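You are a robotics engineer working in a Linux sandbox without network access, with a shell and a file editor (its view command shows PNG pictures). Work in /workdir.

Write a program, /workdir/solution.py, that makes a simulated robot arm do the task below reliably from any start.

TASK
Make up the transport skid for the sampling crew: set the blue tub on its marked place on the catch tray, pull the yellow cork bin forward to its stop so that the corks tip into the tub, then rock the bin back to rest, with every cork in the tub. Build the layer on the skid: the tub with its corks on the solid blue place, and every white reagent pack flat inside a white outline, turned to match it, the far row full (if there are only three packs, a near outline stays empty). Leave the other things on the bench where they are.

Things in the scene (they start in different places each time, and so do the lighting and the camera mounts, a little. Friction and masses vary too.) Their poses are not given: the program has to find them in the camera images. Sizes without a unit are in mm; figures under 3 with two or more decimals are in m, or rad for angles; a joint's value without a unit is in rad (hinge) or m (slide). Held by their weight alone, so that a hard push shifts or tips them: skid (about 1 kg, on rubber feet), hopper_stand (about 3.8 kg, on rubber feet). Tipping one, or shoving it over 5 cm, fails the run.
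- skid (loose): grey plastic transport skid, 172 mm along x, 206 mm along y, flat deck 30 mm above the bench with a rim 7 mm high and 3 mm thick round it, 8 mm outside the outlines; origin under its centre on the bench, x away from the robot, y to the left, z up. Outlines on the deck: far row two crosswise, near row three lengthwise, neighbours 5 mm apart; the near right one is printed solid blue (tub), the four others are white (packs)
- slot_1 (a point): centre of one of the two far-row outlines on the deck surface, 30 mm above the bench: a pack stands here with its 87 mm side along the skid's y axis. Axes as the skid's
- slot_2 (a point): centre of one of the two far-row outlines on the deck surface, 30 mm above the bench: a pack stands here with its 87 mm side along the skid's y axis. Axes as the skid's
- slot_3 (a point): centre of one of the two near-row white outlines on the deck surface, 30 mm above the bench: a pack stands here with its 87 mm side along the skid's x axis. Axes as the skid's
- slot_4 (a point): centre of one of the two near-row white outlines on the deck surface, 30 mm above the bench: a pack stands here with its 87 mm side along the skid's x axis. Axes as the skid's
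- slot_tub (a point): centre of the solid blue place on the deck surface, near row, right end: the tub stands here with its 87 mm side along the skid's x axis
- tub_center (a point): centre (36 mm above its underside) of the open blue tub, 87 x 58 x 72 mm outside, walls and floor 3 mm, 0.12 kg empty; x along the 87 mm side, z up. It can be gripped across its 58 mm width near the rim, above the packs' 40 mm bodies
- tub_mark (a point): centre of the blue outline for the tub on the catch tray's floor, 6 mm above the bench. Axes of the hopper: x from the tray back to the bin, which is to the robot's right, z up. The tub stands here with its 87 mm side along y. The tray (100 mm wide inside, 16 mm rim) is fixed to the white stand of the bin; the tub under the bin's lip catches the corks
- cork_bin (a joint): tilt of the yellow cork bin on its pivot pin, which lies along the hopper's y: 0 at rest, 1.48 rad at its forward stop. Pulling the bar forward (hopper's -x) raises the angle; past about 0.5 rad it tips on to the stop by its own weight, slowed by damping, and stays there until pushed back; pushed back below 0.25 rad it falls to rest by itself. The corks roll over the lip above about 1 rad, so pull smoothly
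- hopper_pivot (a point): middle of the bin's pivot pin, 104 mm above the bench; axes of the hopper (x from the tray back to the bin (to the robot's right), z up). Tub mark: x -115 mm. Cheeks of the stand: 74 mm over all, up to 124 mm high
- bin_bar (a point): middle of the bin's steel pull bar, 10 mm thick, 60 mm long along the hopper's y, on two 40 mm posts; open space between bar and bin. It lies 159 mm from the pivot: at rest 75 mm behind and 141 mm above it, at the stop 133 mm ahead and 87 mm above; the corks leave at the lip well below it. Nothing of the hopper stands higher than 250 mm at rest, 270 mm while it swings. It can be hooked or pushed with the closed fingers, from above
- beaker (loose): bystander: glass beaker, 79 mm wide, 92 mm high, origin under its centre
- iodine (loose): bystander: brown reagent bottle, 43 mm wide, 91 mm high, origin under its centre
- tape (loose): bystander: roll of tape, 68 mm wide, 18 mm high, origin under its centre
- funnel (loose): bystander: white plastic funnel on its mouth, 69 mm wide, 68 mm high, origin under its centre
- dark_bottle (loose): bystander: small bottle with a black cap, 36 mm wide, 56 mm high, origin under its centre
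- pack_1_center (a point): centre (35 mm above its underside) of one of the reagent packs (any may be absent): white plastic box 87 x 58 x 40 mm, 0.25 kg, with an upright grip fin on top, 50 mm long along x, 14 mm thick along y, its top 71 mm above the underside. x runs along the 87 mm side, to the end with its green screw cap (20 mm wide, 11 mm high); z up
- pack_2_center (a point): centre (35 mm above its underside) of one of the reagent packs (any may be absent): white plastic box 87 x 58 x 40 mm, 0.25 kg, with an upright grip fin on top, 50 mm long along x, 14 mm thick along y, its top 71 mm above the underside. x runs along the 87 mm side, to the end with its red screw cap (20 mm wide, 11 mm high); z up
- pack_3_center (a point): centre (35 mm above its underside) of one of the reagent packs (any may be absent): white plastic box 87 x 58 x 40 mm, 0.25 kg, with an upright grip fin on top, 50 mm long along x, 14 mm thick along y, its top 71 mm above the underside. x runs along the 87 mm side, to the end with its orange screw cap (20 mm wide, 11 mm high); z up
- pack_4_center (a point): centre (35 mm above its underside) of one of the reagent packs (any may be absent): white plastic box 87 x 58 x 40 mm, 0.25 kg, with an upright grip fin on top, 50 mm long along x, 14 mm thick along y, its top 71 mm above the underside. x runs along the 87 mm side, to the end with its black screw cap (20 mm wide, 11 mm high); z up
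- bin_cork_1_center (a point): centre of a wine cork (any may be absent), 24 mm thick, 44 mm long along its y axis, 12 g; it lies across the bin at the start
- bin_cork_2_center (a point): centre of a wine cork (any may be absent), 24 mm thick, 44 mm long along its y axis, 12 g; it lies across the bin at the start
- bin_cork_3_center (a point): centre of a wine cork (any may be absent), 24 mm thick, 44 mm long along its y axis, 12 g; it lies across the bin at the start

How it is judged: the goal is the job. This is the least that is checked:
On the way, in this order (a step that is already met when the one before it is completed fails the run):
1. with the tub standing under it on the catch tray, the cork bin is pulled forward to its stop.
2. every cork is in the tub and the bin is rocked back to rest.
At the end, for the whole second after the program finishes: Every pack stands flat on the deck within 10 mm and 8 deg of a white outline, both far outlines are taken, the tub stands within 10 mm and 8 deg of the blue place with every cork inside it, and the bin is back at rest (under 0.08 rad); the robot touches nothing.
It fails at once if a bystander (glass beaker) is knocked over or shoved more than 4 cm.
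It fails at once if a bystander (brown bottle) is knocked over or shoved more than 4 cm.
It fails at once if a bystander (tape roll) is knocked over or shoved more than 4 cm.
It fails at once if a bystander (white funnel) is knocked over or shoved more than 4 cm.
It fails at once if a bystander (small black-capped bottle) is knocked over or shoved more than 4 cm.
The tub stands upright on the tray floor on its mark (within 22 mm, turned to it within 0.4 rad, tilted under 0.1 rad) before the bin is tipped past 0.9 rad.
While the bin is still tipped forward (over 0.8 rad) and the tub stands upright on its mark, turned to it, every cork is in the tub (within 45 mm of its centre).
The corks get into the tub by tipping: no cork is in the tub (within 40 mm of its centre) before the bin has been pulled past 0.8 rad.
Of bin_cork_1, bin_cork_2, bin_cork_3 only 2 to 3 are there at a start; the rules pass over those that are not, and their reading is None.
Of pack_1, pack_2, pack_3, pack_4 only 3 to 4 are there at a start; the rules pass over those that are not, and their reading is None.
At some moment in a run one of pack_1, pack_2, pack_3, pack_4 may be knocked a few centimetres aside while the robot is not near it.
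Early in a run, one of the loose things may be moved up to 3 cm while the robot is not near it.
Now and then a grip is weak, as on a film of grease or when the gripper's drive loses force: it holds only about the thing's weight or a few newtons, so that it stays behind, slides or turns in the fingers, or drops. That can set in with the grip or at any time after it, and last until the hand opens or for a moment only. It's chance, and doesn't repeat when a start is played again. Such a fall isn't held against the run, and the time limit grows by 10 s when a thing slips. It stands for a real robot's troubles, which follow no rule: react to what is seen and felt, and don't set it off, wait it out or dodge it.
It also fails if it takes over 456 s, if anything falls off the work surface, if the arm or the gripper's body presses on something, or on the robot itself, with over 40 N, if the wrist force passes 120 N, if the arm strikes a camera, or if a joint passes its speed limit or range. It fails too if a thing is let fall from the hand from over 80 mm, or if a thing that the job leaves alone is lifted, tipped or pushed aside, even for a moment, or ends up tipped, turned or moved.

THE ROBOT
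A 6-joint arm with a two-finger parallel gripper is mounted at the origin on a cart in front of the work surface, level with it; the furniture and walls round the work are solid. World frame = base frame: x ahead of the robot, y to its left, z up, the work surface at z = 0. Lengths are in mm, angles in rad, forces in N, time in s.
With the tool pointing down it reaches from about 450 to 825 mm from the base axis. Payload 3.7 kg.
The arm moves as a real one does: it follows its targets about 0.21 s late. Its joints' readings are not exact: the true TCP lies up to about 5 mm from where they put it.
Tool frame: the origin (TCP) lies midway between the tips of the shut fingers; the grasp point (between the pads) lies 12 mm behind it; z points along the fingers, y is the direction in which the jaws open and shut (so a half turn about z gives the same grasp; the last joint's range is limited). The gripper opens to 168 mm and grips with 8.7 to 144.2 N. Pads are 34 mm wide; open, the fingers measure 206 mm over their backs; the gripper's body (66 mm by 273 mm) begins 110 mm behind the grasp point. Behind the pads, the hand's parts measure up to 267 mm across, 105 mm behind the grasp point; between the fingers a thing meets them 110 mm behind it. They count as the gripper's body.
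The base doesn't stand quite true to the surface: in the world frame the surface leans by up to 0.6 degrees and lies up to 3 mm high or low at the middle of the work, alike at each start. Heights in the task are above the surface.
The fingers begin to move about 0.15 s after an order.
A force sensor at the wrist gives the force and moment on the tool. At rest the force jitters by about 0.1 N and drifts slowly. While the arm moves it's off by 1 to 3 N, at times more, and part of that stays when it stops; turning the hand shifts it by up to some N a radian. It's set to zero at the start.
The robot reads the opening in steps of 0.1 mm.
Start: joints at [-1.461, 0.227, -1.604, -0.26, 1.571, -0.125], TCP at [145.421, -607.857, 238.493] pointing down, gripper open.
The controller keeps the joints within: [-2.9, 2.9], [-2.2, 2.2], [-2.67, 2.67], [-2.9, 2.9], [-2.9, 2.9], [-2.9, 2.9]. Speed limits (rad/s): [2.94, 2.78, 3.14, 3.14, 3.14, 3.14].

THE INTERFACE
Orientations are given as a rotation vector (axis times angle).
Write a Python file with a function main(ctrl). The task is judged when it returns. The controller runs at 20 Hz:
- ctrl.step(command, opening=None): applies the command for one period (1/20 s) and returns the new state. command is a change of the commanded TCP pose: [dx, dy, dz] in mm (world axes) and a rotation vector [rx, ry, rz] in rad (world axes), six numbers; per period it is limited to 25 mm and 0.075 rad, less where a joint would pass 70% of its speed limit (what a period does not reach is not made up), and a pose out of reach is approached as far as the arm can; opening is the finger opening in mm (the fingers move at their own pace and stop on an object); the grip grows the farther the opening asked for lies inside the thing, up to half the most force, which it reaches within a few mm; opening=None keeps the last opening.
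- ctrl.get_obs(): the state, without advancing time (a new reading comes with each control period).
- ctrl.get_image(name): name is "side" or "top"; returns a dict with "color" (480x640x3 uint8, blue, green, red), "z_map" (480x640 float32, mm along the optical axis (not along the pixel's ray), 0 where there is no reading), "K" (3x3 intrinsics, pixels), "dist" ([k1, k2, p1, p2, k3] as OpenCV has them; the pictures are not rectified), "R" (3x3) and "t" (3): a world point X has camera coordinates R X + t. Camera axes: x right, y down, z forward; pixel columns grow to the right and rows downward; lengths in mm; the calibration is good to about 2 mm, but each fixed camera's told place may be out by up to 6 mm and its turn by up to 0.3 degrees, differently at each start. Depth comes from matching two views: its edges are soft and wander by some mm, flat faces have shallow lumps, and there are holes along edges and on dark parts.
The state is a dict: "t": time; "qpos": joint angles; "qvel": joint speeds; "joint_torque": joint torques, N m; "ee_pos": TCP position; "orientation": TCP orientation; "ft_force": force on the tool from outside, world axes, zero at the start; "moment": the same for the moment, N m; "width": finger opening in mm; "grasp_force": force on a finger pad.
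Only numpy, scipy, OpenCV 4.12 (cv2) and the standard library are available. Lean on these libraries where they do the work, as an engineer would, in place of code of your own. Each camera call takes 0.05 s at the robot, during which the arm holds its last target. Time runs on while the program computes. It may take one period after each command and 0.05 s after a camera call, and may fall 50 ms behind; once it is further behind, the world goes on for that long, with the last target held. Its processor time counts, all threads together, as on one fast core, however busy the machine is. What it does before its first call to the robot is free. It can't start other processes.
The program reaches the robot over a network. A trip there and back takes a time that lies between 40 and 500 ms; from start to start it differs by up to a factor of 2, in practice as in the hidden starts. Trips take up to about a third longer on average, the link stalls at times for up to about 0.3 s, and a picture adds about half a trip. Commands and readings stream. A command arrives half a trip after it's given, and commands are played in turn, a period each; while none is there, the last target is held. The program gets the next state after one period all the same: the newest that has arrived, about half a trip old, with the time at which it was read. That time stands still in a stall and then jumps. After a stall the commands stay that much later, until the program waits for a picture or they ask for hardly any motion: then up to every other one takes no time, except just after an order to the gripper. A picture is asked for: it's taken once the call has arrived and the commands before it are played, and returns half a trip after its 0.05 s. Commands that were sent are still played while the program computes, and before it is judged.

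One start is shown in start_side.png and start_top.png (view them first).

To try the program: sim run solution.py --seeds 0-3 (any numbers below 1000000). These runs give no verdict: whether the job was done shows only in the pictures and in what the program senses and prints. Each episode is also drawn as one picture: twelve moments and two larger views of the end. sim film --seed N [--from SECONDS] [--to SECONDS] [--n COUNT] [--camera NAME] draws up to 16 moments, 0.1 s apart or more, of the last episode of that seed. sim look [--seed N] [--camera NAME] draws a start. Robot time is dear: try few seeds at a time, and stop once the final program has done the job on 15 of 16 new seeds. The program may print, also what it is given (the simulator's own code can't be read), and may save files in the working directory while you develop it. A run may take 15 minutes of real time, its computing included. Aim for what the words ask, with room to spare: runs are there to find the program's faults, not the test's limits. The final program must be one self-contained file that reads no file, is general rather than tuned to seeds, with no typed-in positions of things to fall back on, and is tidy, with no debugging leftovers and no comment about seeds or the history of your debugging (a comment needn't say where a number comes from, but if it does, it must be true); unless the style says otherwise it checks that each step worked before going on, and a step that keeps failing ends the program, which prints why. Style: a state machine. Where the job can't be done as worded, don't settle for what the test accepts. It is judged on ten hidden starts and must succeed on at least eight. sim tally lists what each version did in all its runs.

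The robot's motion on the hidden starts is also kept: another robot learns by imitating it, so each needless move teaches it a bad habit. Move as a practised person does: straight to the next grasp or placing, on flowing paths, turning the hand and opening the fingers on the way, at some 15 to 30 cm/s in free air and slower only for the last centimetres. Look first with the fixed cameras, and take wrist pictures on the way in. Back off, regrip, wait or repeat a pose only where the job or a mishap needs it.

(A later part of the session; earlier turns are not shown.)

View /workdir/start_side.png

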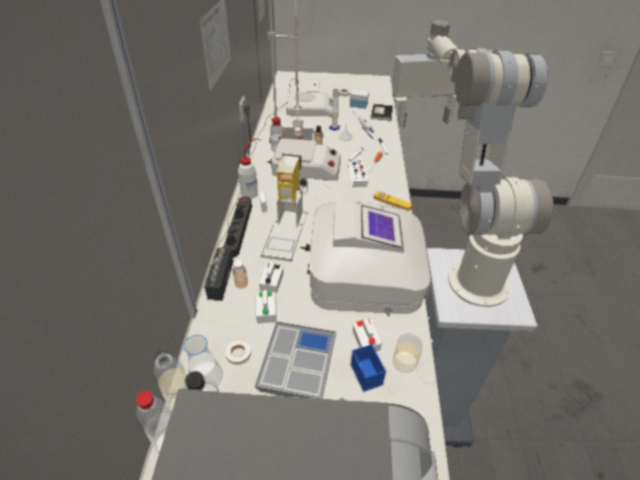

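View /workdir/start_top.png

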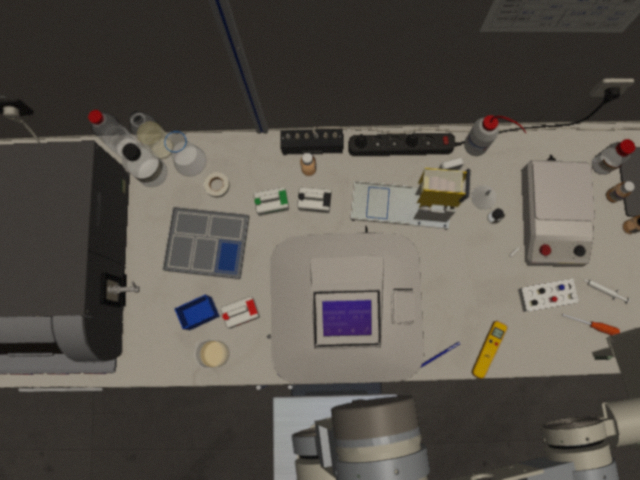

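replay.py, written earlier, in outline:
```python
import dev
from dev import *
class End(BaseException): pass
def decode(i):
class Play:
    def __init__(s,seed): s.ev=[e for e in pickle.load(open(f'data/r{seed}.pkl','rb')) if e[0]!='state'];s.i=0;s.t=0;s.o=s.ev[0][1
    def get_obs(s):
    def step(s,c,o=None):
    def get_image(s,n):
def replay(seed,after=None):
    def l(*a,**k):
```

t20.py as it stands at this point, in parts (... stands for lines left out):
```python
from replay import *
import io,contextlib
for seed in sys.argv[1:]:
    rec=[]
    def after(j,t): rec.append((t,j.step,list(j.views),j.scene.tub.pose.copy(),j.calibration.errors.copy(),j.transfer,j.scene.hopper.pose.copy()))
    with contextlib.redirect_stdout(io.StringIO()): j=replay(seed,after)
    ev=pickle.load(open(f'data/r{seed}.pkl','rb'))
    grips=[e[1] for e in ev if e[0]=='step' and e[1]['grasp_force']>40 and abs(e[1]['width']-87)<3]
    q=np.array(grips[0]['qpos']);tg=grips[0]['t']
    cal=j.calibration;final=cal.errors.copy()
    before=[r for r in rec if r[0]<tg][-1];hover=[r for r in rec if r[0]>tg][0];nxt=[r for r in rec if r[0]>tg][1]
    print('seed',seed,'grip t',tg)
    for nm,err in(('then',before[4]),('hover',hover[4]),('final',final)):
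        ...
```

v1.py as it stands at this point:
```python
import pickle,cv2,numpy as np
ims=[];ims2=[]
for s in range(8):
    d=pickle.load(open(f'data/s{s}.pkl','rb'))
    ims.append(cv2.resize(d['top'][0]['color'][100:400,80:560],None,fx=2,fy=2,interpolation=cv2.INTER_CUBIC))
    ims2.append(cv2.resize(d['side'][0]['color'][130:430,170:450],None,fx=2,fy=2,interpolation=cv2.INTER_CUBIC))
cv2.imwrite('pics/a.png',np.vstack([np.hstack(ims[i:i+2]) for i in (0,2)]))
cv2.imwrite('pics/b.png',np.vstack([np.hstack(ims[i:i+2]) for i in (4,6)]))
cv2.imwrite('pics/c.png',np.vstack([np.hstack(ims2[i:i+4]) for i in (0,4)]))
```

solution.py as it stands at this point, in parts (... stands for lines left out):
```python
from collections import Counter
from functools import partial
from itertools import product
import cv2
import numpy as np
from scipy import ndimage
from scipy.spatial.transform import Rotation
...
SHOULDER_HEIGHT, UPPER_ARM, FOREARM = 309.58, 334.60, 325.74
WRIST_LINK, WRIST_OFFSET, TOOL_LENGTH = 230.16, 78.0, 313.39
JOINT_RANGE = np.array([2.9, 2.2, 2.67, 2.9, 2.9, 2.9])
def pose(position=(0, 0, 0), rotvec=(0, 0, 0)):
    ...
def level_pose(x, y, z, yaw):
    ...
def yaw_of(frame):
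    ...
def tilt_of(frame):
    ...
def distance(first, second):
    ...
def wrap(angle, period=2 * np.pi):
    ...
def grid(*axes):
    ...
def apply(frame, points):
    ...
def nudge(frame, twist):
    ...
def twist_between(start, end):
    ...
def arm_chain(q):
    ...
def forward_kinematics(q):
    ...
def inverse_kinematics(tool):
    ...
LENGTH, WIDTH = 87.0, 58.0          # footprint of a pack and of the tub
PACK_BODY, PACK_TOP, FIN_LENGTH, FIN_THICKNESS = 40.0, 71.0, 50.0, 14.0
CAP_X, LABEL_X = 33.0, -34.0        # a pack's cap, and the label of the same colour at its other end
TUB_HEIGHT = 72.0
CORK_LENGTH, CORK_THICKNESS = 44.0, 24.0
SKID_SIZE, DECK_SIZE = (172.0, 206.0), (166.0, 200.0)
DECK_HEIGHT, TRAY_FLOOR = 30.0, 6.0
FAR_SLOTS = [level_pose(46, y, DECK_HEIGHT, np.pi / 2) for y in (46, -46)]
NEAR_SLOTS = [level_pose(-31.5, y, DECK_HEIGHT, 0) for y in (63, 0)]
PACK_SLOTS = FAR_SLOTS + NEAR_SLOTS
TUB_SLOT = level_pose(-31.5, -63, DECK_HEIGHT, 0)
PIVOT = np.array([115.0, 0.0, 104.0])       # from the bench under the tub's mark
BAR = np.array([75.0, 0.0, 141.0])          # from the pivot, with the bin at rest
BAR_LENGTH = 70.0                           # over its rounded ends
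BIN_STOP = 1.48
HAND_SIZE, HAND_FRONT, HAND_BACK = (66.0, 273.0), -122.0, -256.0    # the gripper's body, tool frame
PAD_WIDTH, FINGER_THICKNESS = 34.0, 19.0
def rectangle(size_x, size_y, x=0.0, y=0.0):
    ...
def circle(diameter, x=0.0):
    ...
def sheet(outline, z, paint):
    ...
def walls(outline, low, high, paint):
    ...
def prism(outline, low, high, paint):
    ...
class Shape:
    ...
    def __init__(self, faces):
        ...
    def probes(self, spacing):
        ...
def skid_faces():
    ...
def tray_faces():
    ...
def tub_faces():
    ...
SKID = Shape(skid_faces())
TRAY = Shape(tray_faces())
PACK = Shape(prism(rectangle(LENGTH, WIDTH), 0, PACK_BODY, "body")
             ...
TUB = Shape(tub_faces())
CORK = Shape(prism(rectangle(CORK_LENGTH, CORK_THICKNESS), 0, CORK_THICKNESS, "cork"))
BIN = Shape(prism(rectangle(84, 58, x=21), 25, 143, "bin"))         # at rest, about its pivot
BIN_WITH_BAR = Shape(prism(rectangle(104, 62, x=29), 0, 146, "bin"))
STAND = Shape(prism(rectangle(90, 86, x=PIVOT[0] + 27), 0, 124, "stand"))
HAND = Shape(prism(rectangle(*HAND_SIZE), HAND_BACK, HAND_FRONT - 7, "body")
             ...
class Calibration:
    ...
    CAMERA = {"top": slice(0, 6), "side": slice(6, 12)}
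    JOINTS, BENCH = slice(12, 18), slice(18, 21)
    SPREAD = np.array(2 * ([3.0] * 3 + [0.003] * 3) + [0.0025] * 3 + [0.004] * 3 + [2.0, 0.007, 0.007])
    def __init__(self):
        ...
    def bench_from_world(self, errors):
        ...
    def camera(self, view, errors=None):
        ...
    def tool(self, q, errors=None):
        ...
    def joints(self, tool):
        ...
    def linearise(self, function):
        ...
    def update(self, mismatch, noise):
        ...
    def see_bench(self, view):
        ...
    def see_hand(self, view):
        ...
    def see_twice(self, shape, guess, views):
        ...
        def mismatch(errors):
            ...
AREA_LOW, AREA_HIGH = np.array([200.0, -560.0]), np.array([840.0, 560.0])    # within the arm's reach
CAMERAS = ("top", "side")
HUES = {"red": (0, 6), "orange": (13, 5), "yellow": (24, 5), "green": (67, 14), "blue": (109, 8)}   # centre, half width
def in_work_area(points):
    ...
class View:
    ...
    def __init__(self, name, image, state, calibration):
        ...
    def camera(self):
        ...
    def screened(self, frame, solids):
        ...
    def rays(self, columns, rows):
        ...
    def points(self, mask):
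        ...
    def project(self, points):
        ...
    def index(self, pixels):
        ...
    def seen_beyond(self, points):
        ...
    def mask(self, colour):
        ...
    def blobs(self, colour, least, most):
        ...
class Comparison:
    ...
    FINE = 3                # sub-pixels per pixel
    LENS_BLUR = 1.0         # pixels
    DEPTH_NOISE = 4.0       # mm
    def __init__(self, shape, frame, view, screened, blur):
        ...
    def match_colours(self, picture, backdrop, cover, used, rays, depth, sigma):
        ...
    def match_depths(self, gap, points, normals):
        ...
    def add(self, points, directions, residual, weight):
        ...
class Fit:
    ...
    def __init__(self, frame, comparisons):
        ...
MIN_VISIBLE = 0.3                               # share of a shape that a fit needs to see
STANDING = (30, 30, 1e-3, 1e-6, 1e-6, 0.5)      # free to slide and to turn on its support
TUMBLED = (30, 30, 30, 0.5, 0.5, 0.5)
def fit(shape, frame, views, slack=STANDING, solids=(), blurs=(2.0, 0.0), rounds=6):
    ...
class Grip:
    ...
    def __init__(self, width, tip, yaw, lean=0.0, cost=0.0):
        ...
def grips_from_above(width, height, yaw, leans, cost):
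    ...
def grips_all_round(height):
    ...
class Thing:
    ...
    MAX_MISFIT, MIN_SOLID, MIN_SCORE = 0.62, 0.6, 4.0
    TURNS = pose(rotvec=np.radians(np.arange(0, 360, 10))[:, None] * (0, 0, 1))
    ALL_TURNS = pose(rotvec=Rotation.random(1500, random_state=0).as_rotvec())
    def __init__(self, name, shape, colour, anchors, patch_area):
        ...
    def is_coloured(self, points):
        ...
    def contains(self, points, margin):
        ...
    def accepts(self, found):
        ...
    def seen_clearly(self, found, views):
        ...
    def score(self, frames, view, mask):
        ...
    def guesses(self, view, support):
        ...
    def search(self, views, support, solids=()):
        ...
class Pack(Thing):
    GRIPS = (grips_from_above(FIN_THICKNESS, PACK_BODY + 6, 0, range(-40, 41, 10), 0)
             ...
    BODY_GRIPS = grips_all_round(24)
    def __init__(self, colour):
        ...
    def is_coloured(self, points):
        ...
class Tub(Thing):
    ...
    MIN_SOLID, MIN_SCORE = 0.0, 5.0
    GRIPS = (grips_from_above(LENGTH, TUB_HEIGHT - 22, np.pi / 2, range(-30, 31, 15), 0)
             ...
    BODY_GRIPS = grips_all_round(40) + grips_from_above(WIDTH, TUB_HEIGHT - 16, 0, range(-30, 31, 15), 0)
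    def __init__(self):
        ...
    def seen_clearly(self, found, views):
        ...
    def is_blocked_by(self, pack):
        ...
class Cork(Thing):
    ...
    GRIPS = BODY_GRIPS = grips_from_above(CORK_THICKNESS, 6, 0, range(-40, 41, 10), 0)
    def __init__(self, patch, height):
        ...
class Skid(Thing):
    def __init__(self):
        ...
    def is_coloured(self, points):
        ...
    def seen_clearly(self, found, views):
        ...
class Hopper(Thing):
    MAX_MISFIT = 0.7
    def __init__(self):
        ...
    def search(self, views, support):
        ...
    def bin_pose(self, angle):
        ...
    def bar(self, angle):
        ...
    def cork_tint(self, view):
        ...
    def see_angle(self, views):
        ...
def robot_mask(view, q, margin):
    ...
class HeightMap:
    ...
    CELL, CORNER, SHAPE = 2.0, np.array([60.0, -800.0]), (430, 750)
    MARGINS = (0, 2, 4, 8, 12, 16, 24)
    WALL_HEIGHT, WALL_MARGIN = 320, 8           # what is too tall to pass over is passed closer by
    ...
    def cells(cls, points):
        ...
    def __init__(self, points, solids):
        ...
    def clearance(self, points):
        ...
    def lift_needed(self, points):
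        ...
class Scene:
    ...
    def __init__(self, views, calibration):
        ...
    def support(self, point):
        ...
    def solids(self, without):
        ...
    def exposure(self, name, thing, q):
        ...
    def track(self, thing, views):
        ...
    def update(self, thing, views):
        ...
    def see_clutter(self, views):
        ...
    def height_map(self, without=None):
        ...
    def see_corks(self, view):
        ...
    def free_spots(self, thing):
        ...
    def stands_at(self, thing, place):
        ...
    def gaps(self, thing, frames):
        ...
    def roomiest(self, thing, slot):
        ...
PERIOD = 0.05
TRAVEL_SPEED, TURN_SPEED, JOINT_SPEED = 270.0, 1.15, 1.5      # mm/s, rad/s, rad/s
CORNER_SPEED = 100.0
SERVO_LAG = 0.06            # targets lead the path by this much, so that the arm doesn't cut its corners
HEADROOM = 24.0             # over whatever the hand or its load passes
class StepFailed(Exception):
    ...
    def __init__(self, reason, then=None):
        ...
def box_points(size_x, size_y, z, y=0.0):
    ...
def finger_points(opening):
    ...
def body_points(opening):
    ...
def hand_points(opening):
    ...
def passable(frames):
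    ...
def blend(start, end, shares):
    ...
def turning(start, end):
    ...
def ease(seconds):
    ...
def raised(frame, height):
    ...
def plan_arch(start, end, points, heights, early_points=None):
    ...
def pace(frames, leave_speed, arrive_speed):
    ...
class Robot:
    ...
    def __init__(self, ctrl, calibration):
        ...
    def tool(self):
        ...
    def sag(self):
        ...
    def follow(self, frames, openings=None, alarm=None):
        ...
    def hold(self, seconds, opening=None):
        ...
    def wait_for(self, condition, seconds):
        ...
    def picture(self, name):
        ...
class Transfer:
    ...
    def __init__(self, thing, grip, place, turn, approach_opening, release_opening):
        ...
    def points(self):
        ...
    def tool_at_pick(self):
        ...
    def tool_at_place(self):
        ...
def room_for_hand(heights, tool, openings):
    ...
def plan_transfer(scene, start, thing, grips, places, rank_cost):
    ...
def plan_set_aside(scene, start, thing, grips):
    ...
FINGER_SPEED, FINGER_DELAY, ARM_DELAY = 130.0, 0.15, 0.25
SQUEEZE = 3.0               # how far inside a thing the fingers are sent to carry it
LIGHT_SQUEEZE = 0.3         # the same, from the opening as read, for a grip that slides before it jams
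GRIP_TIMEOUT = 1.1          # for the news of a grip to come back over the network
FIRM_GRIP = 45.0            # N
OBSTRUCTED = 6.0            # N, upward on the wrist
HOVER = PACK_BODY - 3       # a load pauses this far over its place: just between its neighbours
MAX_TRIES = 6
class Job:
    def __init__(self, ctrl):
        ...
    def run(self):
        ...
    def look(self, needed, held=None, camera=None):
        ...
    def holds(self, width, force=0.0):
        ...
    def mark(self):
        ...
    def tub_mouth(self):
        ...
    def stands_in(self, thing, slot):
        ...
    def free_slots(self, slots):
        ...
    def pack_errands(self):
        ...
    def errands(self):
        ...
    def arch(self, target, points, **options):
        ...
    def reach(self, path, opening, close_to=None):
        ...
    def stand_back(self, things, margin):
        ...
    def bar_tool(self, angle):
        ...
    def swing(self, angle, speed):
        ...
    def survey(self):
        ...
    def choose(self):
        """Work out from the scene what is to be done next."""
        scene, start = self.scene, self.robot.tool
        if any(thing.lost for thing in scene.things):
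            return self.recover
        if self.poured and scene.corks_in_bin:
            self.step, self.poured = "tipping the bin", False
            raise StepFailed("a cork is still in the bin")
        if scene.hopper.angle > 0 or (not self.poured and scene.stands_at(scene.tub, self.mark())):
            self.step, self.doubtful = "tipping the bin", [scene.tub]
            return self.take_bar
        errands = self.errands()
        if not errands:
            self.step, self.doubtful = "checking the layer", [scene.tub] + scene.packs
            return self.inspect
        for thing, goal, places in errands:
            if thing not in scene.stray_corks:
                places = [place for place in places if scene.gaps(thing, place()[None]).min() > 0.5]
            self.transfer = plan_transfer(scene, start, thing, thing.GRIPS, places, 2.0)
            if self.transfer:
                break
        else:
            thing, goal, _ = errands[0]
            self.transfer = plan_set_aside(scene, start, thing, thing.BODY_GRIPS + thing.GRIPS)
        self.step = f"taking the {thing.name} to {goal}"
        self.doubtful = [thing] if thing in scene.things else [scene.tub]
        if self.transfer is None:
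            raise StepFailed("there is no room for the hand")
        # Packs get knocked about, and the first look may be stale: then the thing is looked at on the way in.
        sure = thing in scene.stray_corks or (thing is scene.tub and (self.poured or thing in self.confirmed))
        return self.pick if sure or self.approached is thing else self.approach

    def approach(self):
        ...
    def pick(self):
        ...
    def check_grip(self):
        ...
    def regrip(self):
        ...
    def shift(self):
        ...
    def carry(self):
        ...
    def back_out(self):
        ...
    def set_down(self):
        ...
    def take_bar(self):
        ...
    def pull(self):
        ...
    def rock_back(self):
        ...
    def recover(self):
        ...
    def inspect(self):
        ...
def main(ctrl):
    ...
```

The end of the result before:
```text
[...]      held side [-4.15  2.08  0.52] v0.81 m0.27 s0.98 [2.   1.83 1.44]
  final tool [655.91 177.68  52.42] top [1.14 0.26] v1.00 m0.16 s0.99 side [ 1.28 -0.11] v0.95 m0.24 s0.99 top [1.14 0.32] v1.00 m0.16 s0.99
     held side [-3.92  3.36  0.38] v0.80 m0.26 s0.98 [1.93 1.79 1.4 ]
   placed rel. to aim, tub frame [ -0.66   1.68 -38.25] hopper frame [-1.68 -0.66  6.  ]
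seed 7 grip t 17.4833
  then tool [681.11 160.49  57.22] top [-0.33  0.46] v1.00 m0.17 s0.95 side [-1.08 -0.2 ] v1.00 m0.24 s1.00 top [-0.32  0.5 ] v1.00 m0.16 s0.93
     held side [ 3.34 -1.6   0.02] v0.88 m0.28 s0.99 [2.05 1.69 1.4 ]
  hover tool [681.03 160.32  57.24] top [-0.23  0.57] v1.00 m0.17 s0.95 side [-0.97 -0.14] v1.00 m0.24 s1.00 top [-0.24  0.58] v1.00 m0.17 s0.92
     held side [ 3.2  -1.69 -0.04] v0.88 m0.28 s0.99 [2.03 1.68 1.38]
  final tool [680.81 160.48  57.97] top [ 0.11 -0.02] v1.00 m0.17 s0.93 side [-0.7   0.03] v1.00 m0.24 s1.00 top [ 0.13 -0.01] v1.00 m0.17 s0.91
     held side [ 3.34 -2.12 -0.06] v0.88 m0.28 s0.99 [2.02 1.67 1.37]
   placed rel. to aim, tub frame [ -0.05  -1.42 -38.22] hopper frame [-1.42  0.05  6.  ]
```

```bash
cd /workdir && sim film --seed 4 --from 17.9 --to 19.4 --n 16; sim film --help 2>&1 | head -20
```

```text
picture: /workdir/pics/part_2_4.png
usage: sim film [-h] [--seed SEED] [--from START] [--to STOP] [--n N]
                [--camera CAMERA]

options:
  -h, --help       show this help message and exit
  --seed SEED
  --from START
  --to STOP
  --n N
  --camera CAMERA
```

View /workdir/pics/part_2_4.png

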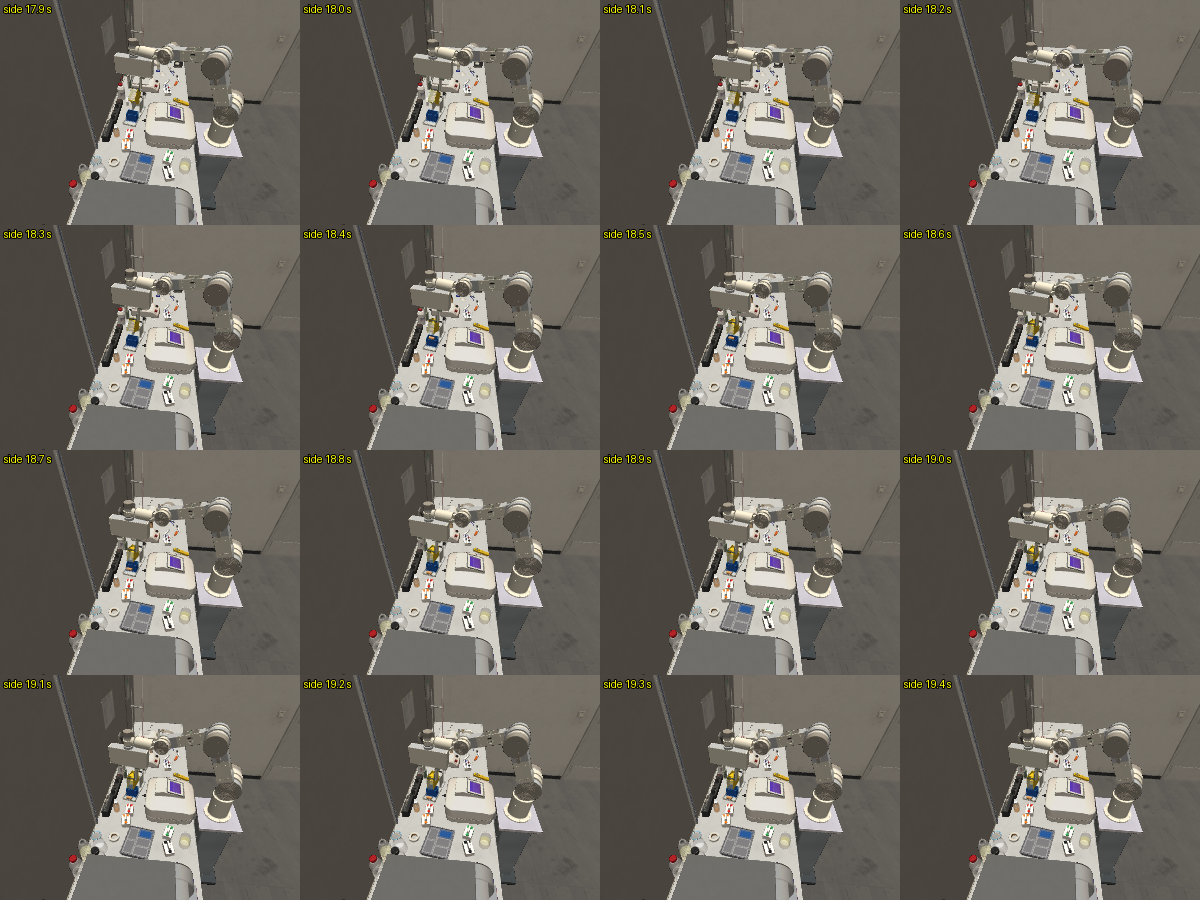

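```bash
cd /workdir && cat > t21.py <<'E'
from replay import *
import io,contextlib
ims=[]
for seed in sys.argv[1:]:
    rec=[]
    def after(j,t): rec.append((t,j.step,list(j.views)))
    with contextlib.redirect_stdout(io.StringIO()): j=replay(seed,after)
    ev=pickle.load(open(f'data/r{seed}.pkl','rb'));H=j.scene.hopper
    st=None
    for e in ev:
        if e[0]=='state': st=e[1]
        elif e[0]=='step' and st in('pull',) and seed=='4':
            p=apply(np.linalg.inv(H.pose),[j.calibration.tool(np.array(e[1]['qpos']))[:3,3]])[0]-(6,0,-9)-PIVOT
            print('%.2f ang %.2f r %.1f F %s g %.0f'%(e[1]['t'],np.arctan2(75,141)-np.arctan2(p[0],p[2]),np.hypot(p[0],p[2]),e[1]['ft_force'],e[1]['grasp_force'])) if int(e[1]['t']*20)%2 else 0
    vs=[r[2][0] for r in rec if r[1]=='tipping the bin']
    for v in [j.scene.first_views['side'],j.scene.first_views['top']]+vs[1:3]:
        c=v.project(apply(H.pose,[(60,0,130)]))[0][0]
        p=cv2.getRectSubPix(v.colour,(131,131),tuple(c.round())).astype(np.float32);p=(p/p.max())**.8*255
        ims.append(cv2.resize(p.astype(np.uint8),(450,450),interpolation=cv2.INTER_CUBIC))
sheetof(ims,4)
im=cv2.imread('pics/part_2_4.png')
sheetof([cv2.resize(im[r*225+80:r*225+135,c*300+110:c*300+160],None,fx=7,fy=7,interpolation=cv2.INTER_CUBIC) for r in range(4) for c in range(4)][2:12],5,'pics/b.png')
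E
python3 t21.py 4 5 7
```

View /workdir/pics/a.png

View /workdir/pics/b.png

```text
16.28 ang -0.01 r 161.5 F [4.71 0.54 2.15] g 36
16.38 ang -0.01 r 161.5 F [4.73 0.39 2.53] g 36
16.46 ang -0.01 r 161.5 F [4.7  0.25 2.76] g 36
16.57 ang -0.01 r 161.5 F [4.88 0.18 3.25] g 36
16.69 ang -0.01 r 161.5 F [ 5.66 -0.12  4.09] g 36
16.77 ang -0.01 r 161.5 F [ 7.89 -2.55  0.84] g 36
16.88 ang 0.00 r 161.5 F [ 7.37 -3.7   2.62] g 36
16.96 ang 0.01 r 161.5 F [ 7.05 -3.78  2.97] g 36
17.09 ang 0.05 r 161.5 F [ 7.12 -4.13  1.97] g 36
17.19 ang 0.09 r 161.5 F [ 5.98 -3.73  1.63] g 36
17.29 ang 0.13 r 161.4 F [ 3.14 -2.95  0.81] g 36
17.36 ang 0.17 r 161.4 F [ 2.17 -2.88  2.17] g 36
17.48 ang 0.26 r 161.3 F [ 0.55 -2.22  1.16] g 36
17.55 ang 0.31 r 161.2 F [-1.66 -1.17  1.91] g 36
17.59 ang 0.35 r 161.2 F [-2.21 -1.    1.99] g 36
17.68 ang 0.42 r 161.0 F [-2.91 -0.99  3.93] g 36
17.78 ang 0.51 r 160.8 F [-3.66  0.1   4.82] g 36
17.86 ang 0.58 r 160.7 F [-5.15  0.19  5.19] g 37
17.99 ang 0.70 r 160.4 F [-4.43  1.05  3.84] g 38
18.09 ang 0.79 r 160.2 F [-3.18  0.06  3.86] g 38
18.17 ang 0.86 r 160.1 F [-2.14  0.32  1.34] g 39
18.38 ang 1.05 r 159.9 F [-4.39  0.09  0.91] g 41
18.48 ang 1.13 r 159.7 F [-1.91  0.63 -0.43] g 41
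18.56 ang 1.18 r 159.5 F [-2.26  0.46 -0.28] g 42
18.68 ang 1.26 r 159.3 F [-2.33  0.56  1.61] g 45
18.79 ang 1.32 r 159.2 F [-0.29 -1.48  0.7 ] g 46
18.89 ang 1.37 r 159.2 F [-0.33 -0.7   3.09] g 48
```

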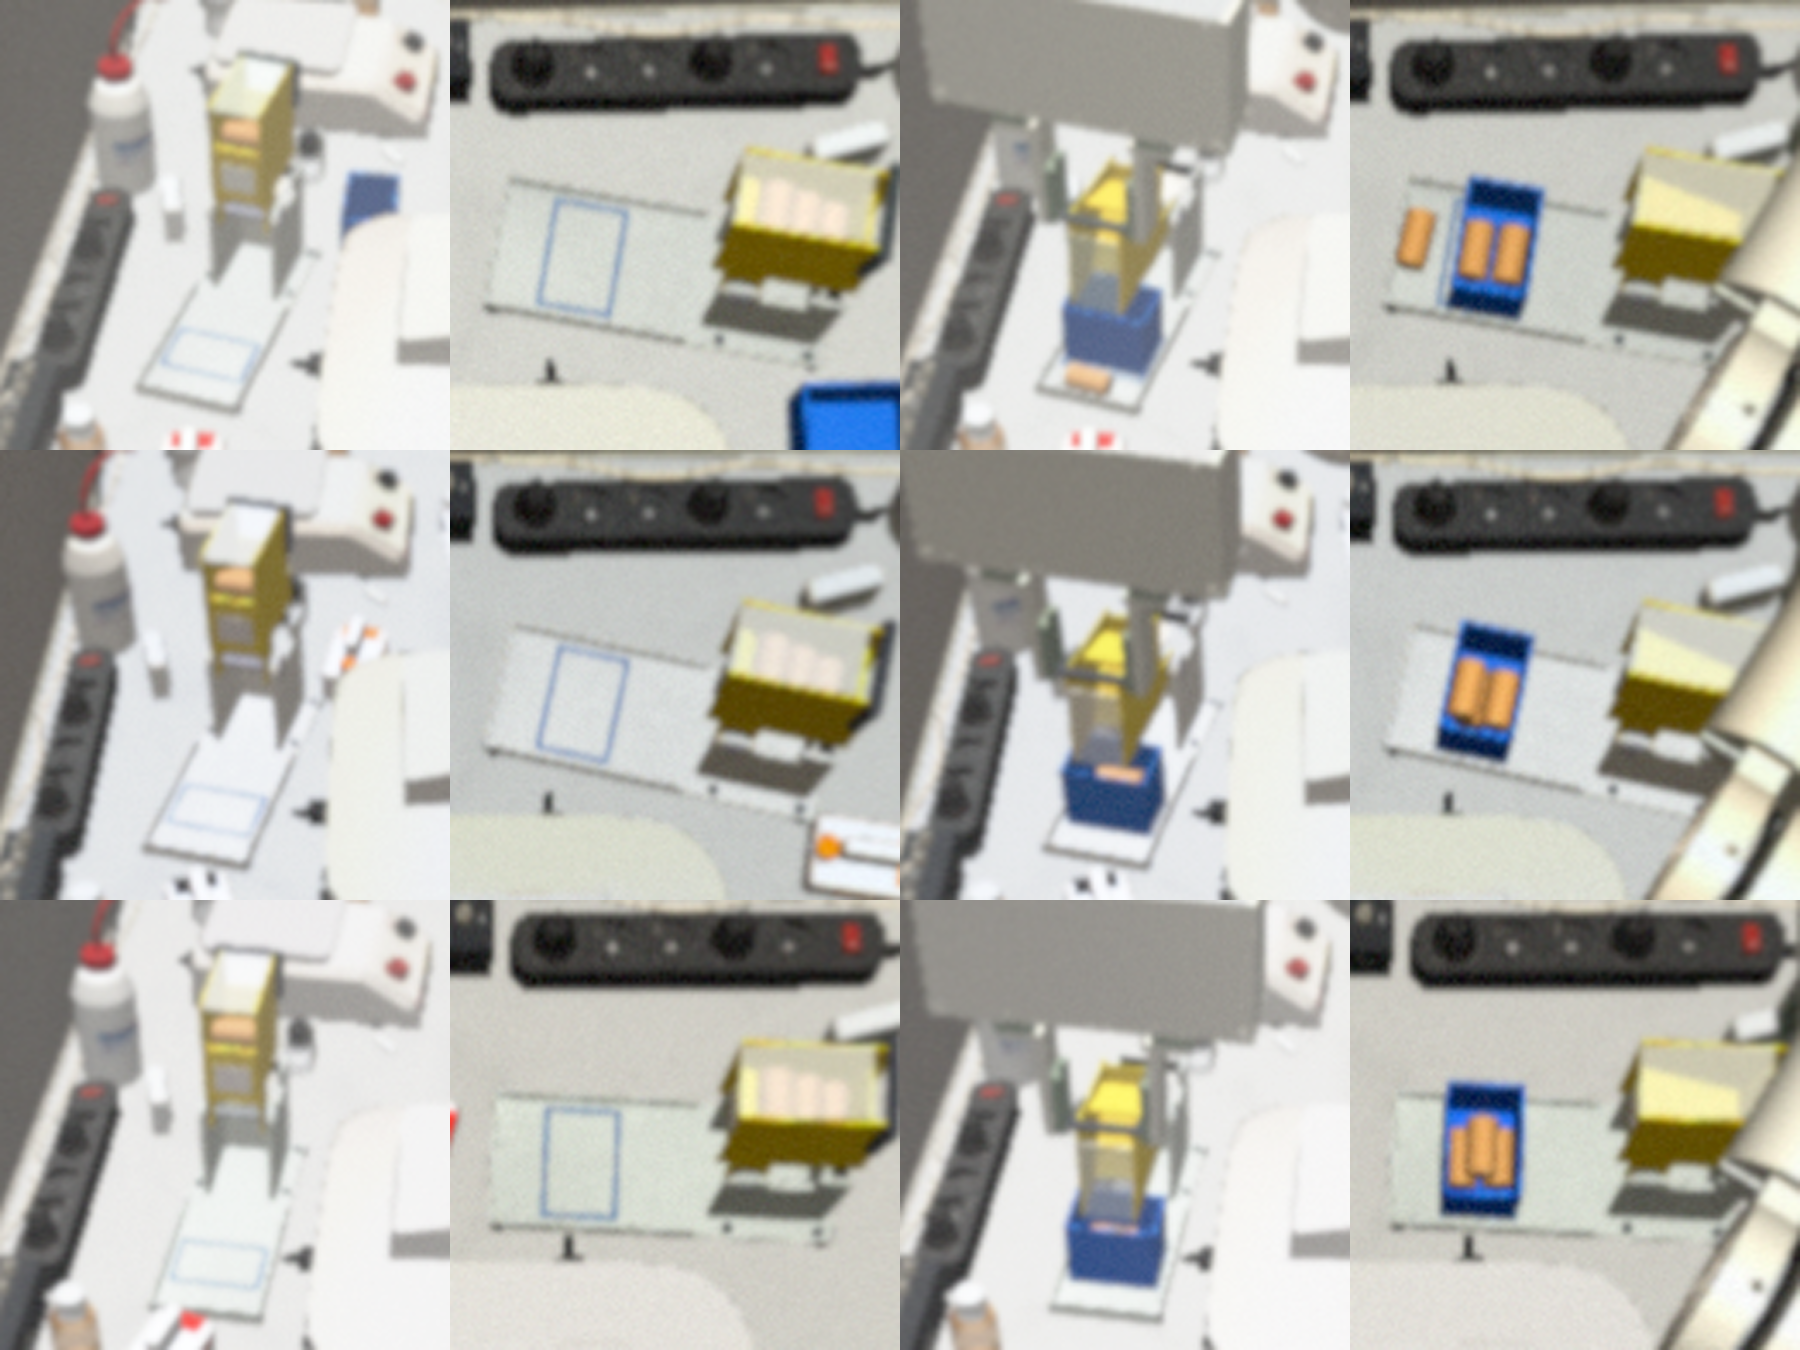

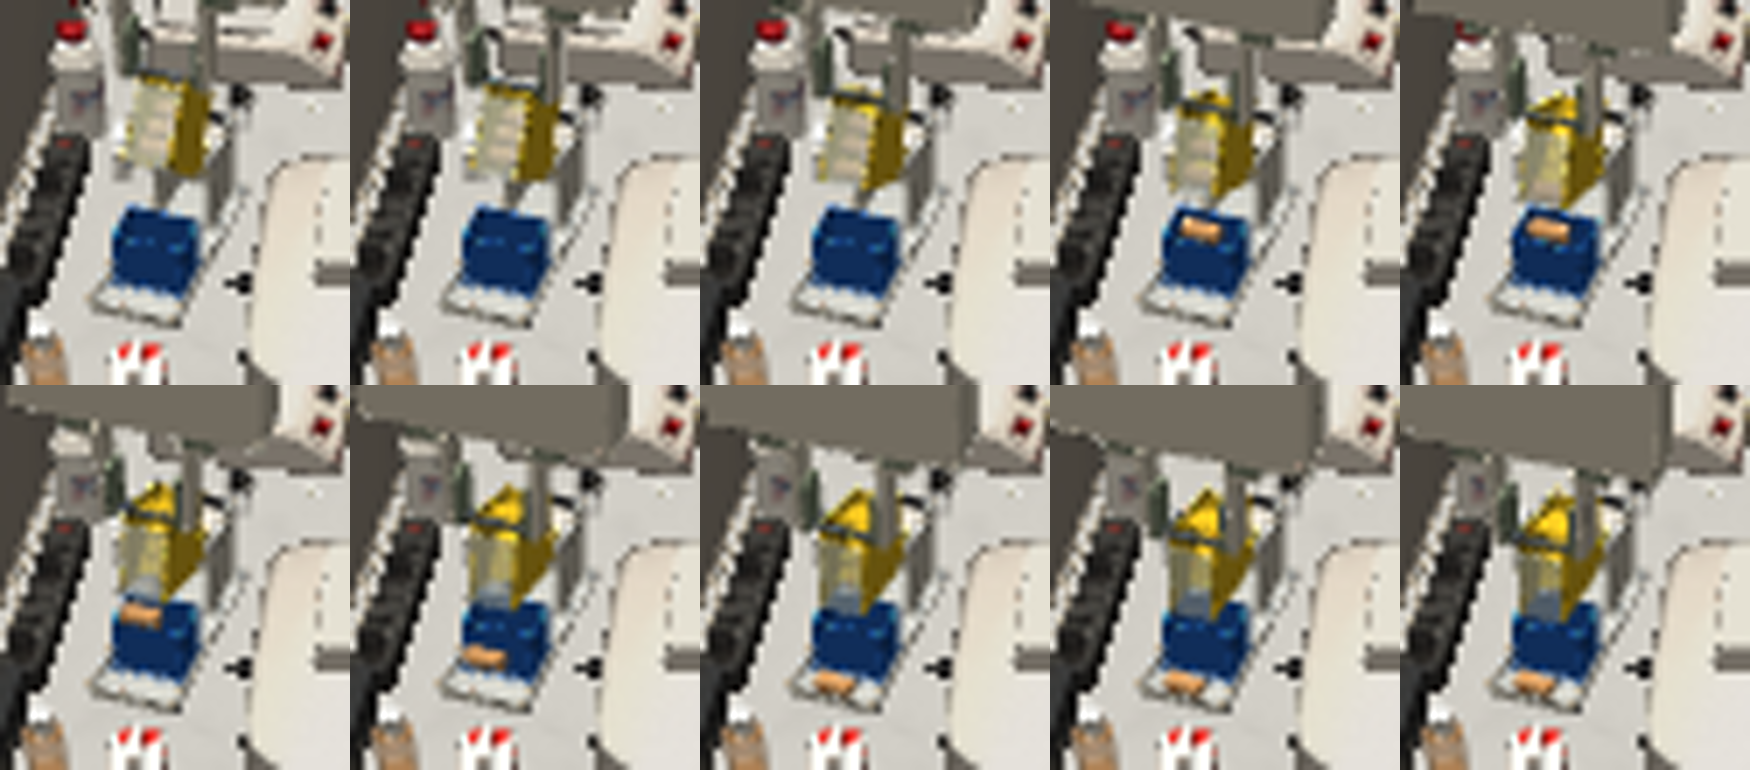

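```bash
cd /workdir && cat > t22.py <<'E'
from replay import *
import io,contextlib
ims=[]
for seed in sys.argv[1:]:
    with contextlib.redirect_stdout(io.StringIO()): j=replay(seed)
    H=j.scene.hopper
    for v in j.scene.first_views.values():
        c=v.project(apply(H.bin_pose(0.),[(15,0,100)]))[0][0].round();w=71;S=800
        p=cv2.getRectSubPix(v.colour,(w,w),tuple(c)).astype(np.float32);p=(p/p.max())**1.3*255
        o=cv2.resize(p.astype(np.uint8),(S,S),interpolation=cv2.INTER_CUBIC)
        P=lambda x:tuple(((v.project(apply(H.bin_pose(0.),[x]))[0][0]-c+w//2+.5)*S/w).astype(int))
        if v.name=='side':
            for z in range(80,151,10): cv2.circle(o,P((-21,0,z)),3,(255,0,255),-1);cv2.putText(o,str(z),P((-21,35,z)),0,.5,(0,0,255),1)
        else:
            for k in range(5):
                q=(-21+k*20*np.cos(.8),0,108-k*20*np.sin(.8));cv2.circle(o,P(q),3,(255,0,255),-1)
            print(apply(np.linalg.inv(H.bin_pose(0.)),[v.camera[:3,3]]))
        ims.append(o)
sheetof(ims,2)
E
python3 t22.py 5 7
```

View /workdir/pics/a.png

```text
[[-123.7  -430.61 1376.37]]
[[-193.44 -378.09 1339.37]]
```

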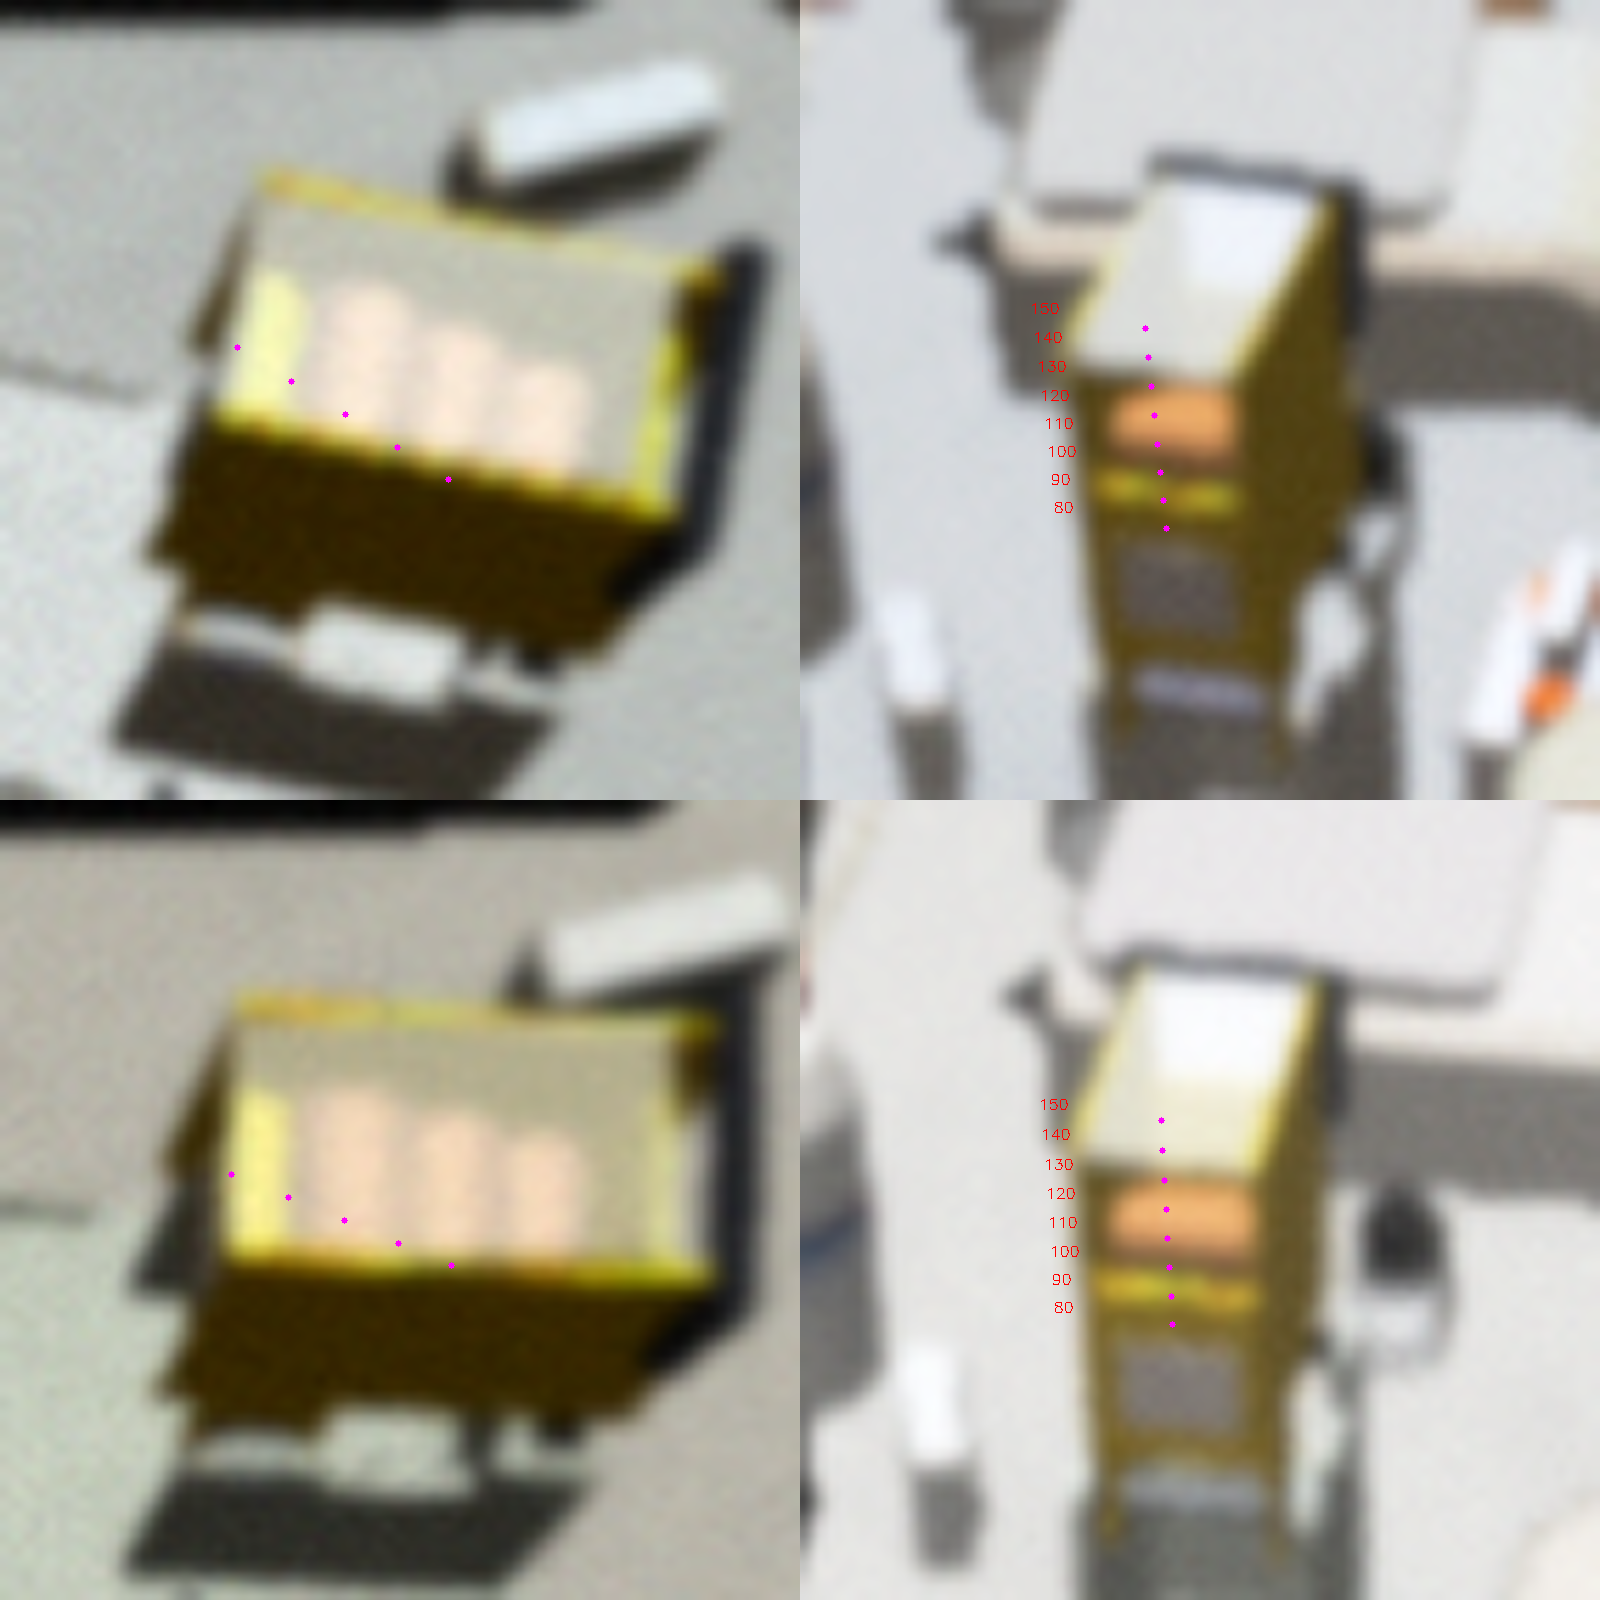

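```bash
cd /workdir && cat > t23.py <<'E'
from replay import *
import io,contextlib
for seed in sys.argv[1:]:
    out=[]
    def after(j,t):
        for v in j.views:
            s='%s %.1f %s '%(seed,t,v.name)
            for p in v.blobs('blue',150,4000): s+=' | %s n%d h%.0f'%(p.mean(0)[:2].round(),len(p),np.percentile(p[:,2],90)-j.scene.support(p.mean(0)))
            f=fit(TUB,j.scene.tub.pose,[v],STANDING,j.scene.solids(j.scene.tub));s+='  fit v%.2f m%.2f s%.2f e%.2f'%(f.visible,f.misfit,f.solid,j.scene.exposure(v.name,j.scene.tub,v.q))
            if v.name=='top' and seed=='4':
                for p in v.blobs('orange',30,900): s+='\n      orange %s n%d'%(p.mean(0).round(),len(p))
            out.append(s)
    with contextlib.redirect_stdout(io.StringIO()): j=replay(seed,after)
    print('\n'.join(out))
E
python3 t23.py 4 5 6 7 | cut -c1-210
```

```text
4 4.0 top  | [ 527. -326.] n937 h49 | [518. 263.] n612 h6  fit v0.93 m0.19 s0.98 e0.92
      orange [741.  51.  55.] n154
      orange [671. 125.  39.] n120
      orange [660. 192.  46.] n44
4 11.3 side  | [ 671. -125.] n565 h100 | [518. 264.] n373 h3  fit v0.79 m0.22 s0.98 e1.00
4 16.1 top  | [ 673. -134.] n849 h48 | [518. 264.] n613 h6  fit v1.00 m0.21 s0.99 e1.00
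      orange [741.  52.  57.] n156
      orange [672. 126.  38.] n120
      orange [660. 193.  50.] n44
4 19.5 side  | [ 662. -110.] n410 h61 | [518. 266.] n372 h4  fit v0.71 m0.31 s1.00 e1.00
4 22.4 top  | [ 673. -135.] n492 h53 | [518. 264.] n605 h6  fit v0.77 m0.41 s0.40 e1.00
      orange [742.  52.  53.] n156
      orange [682. -72.  25.] n136
      orange [672. 126.  40.] n120
      orange [ 669. -118.   32.] n113
      orange [ 665. -145.   31.] n124
      orange [660. 193.  49.] n44
4 25.9 side  | [518. 265.] n375 h3  fit v0.13 m0.27 s0.82 e0.30
4 31.4 top  | [ 673. -134.] n494 h53  fit v0.65 m0.34 s0.52 e1.00
      orange [741.  52.  55.] n156
      orange [682. -72.  25.] n135
      orange [672. 126.  39.] n121
      orange [ 668. -118.   35.] n112
      orange [ 664. -145.   33.] n125
      orange [659. 193.  51.] n44
4 35.1 side  | [518. 265.] n370 h2  fit v0.00 minf s1.00 e0.00
4 39.8 top  | [ 673. -134.] n497 h54 | [531. 254.] n290 h12  fit v0.69 m0.37 s0.26 e1.00
      orange [740.  52.  60.] n157
      orange [681. -73.  26.] n135
      orange [ 668. -118.   33.] n114
      orange [ 664. -145.   33.] n126
      orange [593. 234. 104.] n154
4 43.6 side  | [ 667. -124.] n578 h61 | [519. 266.] n369 h3  fit v0.99 m0.28 s1.00 e1.00
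4 49.0 top  | [ 673. -134.] n494 h53 | [531. 264.] n404 h7  fit v0.70 m0.38 s0.30 e1.00
      orange [741.  52.  57.] n153
      orange [681. -72.  26.] n136
      orange [ 668. -118.   33.] n114
      orange [ 664. -145.   32.] n124
      orange [591. 234.  67.] n147
4 53.1 side  | [ 667. -125.] n577 h60 | [528. 268.] n267 h7  fit v0.99 m0.27 s1.00 e1.00
4 58.4 top  | [ 672. -134.] n490 h53 | [496. 267.] n275 h16  fit v0.74 m0.41 s0.30 e1.00
      orange [740.  52.  59.] n158
      orange [681. -73.  25.] n135
      orange [ 669. -118.   31.] n113
      orange [ 664. -145.   32.] n124
      orange [584. 217. 139.] n64
4 67.6 top  | [514. 243.] n462 h97  fit v0.31 m0.52 s0.50 e0.46
      orange [742.  52.  54.] n156
      orange [682. -73.  24.] n135
      orange [591. 234.  69.] n150
      orange [517. 258. 102.] n125
4 69.2 side  | [521. 264.] n640 h67  fit v0.61 m0.39 s0.99 e1.00
4 70.2 side  | [518. 263.] n647 h63  fit v0.67 m0.43 s0.99 e1.00
4 71.2 side  | [517. 263.] n653 h64  fit v0.68 m0.28 s1.00 e1.00
4 72.2 side  | [518. 263.] n656 h64  fit v0.74 m0.41 s0.99 e1.00
4 73.1 side  | [518. 262.] n656 h62  fit v0.74 m0.36 s1.00 e1.00
5 4.6 top  | [660. 181.] n895 h51 | [519. 272.] n516 h2  fit v1.00 m0.16 s1.00 e1.00
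5 13.1 top  | [662. 181.] n896 h51 | [547. 271.] n157 h15  fit v1.00 m0.16 s0.99 e1.00
5 21.7 side  | [ 667. -115.] n658 h102 | [521. 270.] n405 h3  fit v0.81 m0.27 s0.98 e1.00
5 26.5 top  | [ 671. -125.] n806 h46 | [521. 272.] n518 h2  fit v1.00 m0.18 s0.97 e1.00
5 29.9 side  | [ 660. -102.] n434 h62 | [521. 270.] n402 h3  fit v0.71 m0.35 s1.00 e1.00
5 32.7 top  | [ 702. -133.] n243 h50 | [ 627. -114.] n179 h54 | [521. 272.] n520 h2  fit v0.55 m0.22 s0.80 e1.00
5 36.1 side  | [ 679. -100.] n259 h63 | [521. 271.] n407 h3  fit v0.41 m0.27 s1.00 e0.83
5 40.1 top  | [ 702. -133.] n246 h49 | [ 627. -113.] n178 h54 | [521. 272.] n519 h3  fit v0.54 m0.22 s1.00 e1.00
5 45.8 top  | [ 702. -133.] n245 h48 | [ 626. -113.] n178 h58  fit v0.54 m0.22 s1.00 e1.00
5 49.6 side  | [ 663. -113.] n564 h63 | [521. 271.] n404 h4  fit v1.00 m0.42 s1.00 e1.00
5 54.8 top  | [ 703. -133.] n245 h49 | [ 627. -113.] n178 h54 | [530. 269.] n354 h16  fit v0.54 m0.22 s1.00 e1.00
5 59.1 side  | [ 663. -112.] n559 h63 | [522. 272.] n412 h4  fit v1.00 m0.44 s1.00 e1.00
5 61.8 side  | [521. 272.] n407 h6  fit v0.00 minf s1.00 e0.00
5 67.5 side  | [ 663. -112.] n564 h63 | [521. 272.] n407 h5  fit v1.00 m0.42 s1.00 e1.00
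5 72.9 top  | [ 702. -133.] n244 h50 | [ 625. -114.] n177 h59 | [502. 272.] n277 h9  fit v0.54 m0.22 s0.33 e1.00
5 82.2 top  | [524. 251.] n373 h91  fit v0.29 m0.51 s1.00 e0.40
5 85.8 top  | [524. 271.] n599 h56  fit v0.72 m0.37 s0.84 e1.00
6 3.9 top  | [516. 259.] n506 h4 | [ 533. -333.] n804 h49  fit v0.88 m0.16 s0.95 e0.85
6 9.3 side  | [ 530. -356.] n189 h62 | [517. 260.] n403 h7  fit v1.00 m0.40 s0.44 e1.00
6 9.3 top  | [517. 258.] n507 h3 | [ 515. -361.] n160 h67  fit v1.00 m0.31 s0.96 e1.00
6 15.0 side  | [ 530. -358.] n183 h60 | [517. 261.] n402 h7  fit v0.47 m0.43 s0.22 e0.72
6 19.3 side  | [518. 260.] n406 h5  fit v0.78 m0.26 s0.73 e1.00
6 23.6 side  | [517. 260.] n405 h6  fit v0.81 m0.28 s0.92 e1.00
6 27.9 side  | [517. 261.] n400 h6  fit v0.81 m0.25 s0.44 e1.00
7 6.5 side  | [680. 161.] n816 h62 | [514. 276.] n454 h4  fit v1.00 m0.24 s1.00 e1.00
7 12.6 top  | [685. 164.] n963 h52  fit v1.00 m0.16 s0.93 e1.00
7 21.1 side  | [651. -96.] n696 h103 | [516. 275.] n453 h4  fit v0.88 m0.28 s0.99 e1.00
7 26.1 top  | [ 656. -106.] n876 h45 | [515. 275.] n643 h5  fit v0.98 m0.21 s0.98 e1.00
7 29.6 side  | [645. -84.] n454 h61 | [515. 275.] n453 h3  fit v0.76 m0.34 s1.00 e1.00
7 32.6 top  | [ 657. -106.] n485 h49 | [515. 275.] n642 h5  fit v0.61 m0.31 s0.41 e1.00
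7 37.2 side   fit v0.15 m0.27 s0.82 e0.07
7 41.2 top  | [ 656. -106.] n484 h51  fit v0.61 m0.31 s0.71 e1.00
7 45.4 side  | [648. -94.] n606 h63 | [515. 275.] n454 h3  fit v1.00 m0.31 s1.00 e1.00
7 50.7 top  | [ 657. -107.] n484 h50 | [529. 264.] n280 h9  fit v0.61 m0.33 s0.56 e1.00
7 54.8 side  | [648. -95.] n603 h63 | [521. 281.] n334 h9  fit v1.00 m0.30 s1.00 e1.00
7 61.0 top  | [ 657. -107.] n484 h50 | [494. 275.] n314 h9  fit v0.62 m0.34 s0.31 e1.00
7 70.3 top  | [512. 251.] n432 h96  fit v0.27 m0.54 s1.00 e0.43
7 73.9 top  | [516. 274.] n666 h57  fit v0.72 m0.33 s0.46 e1.00
```

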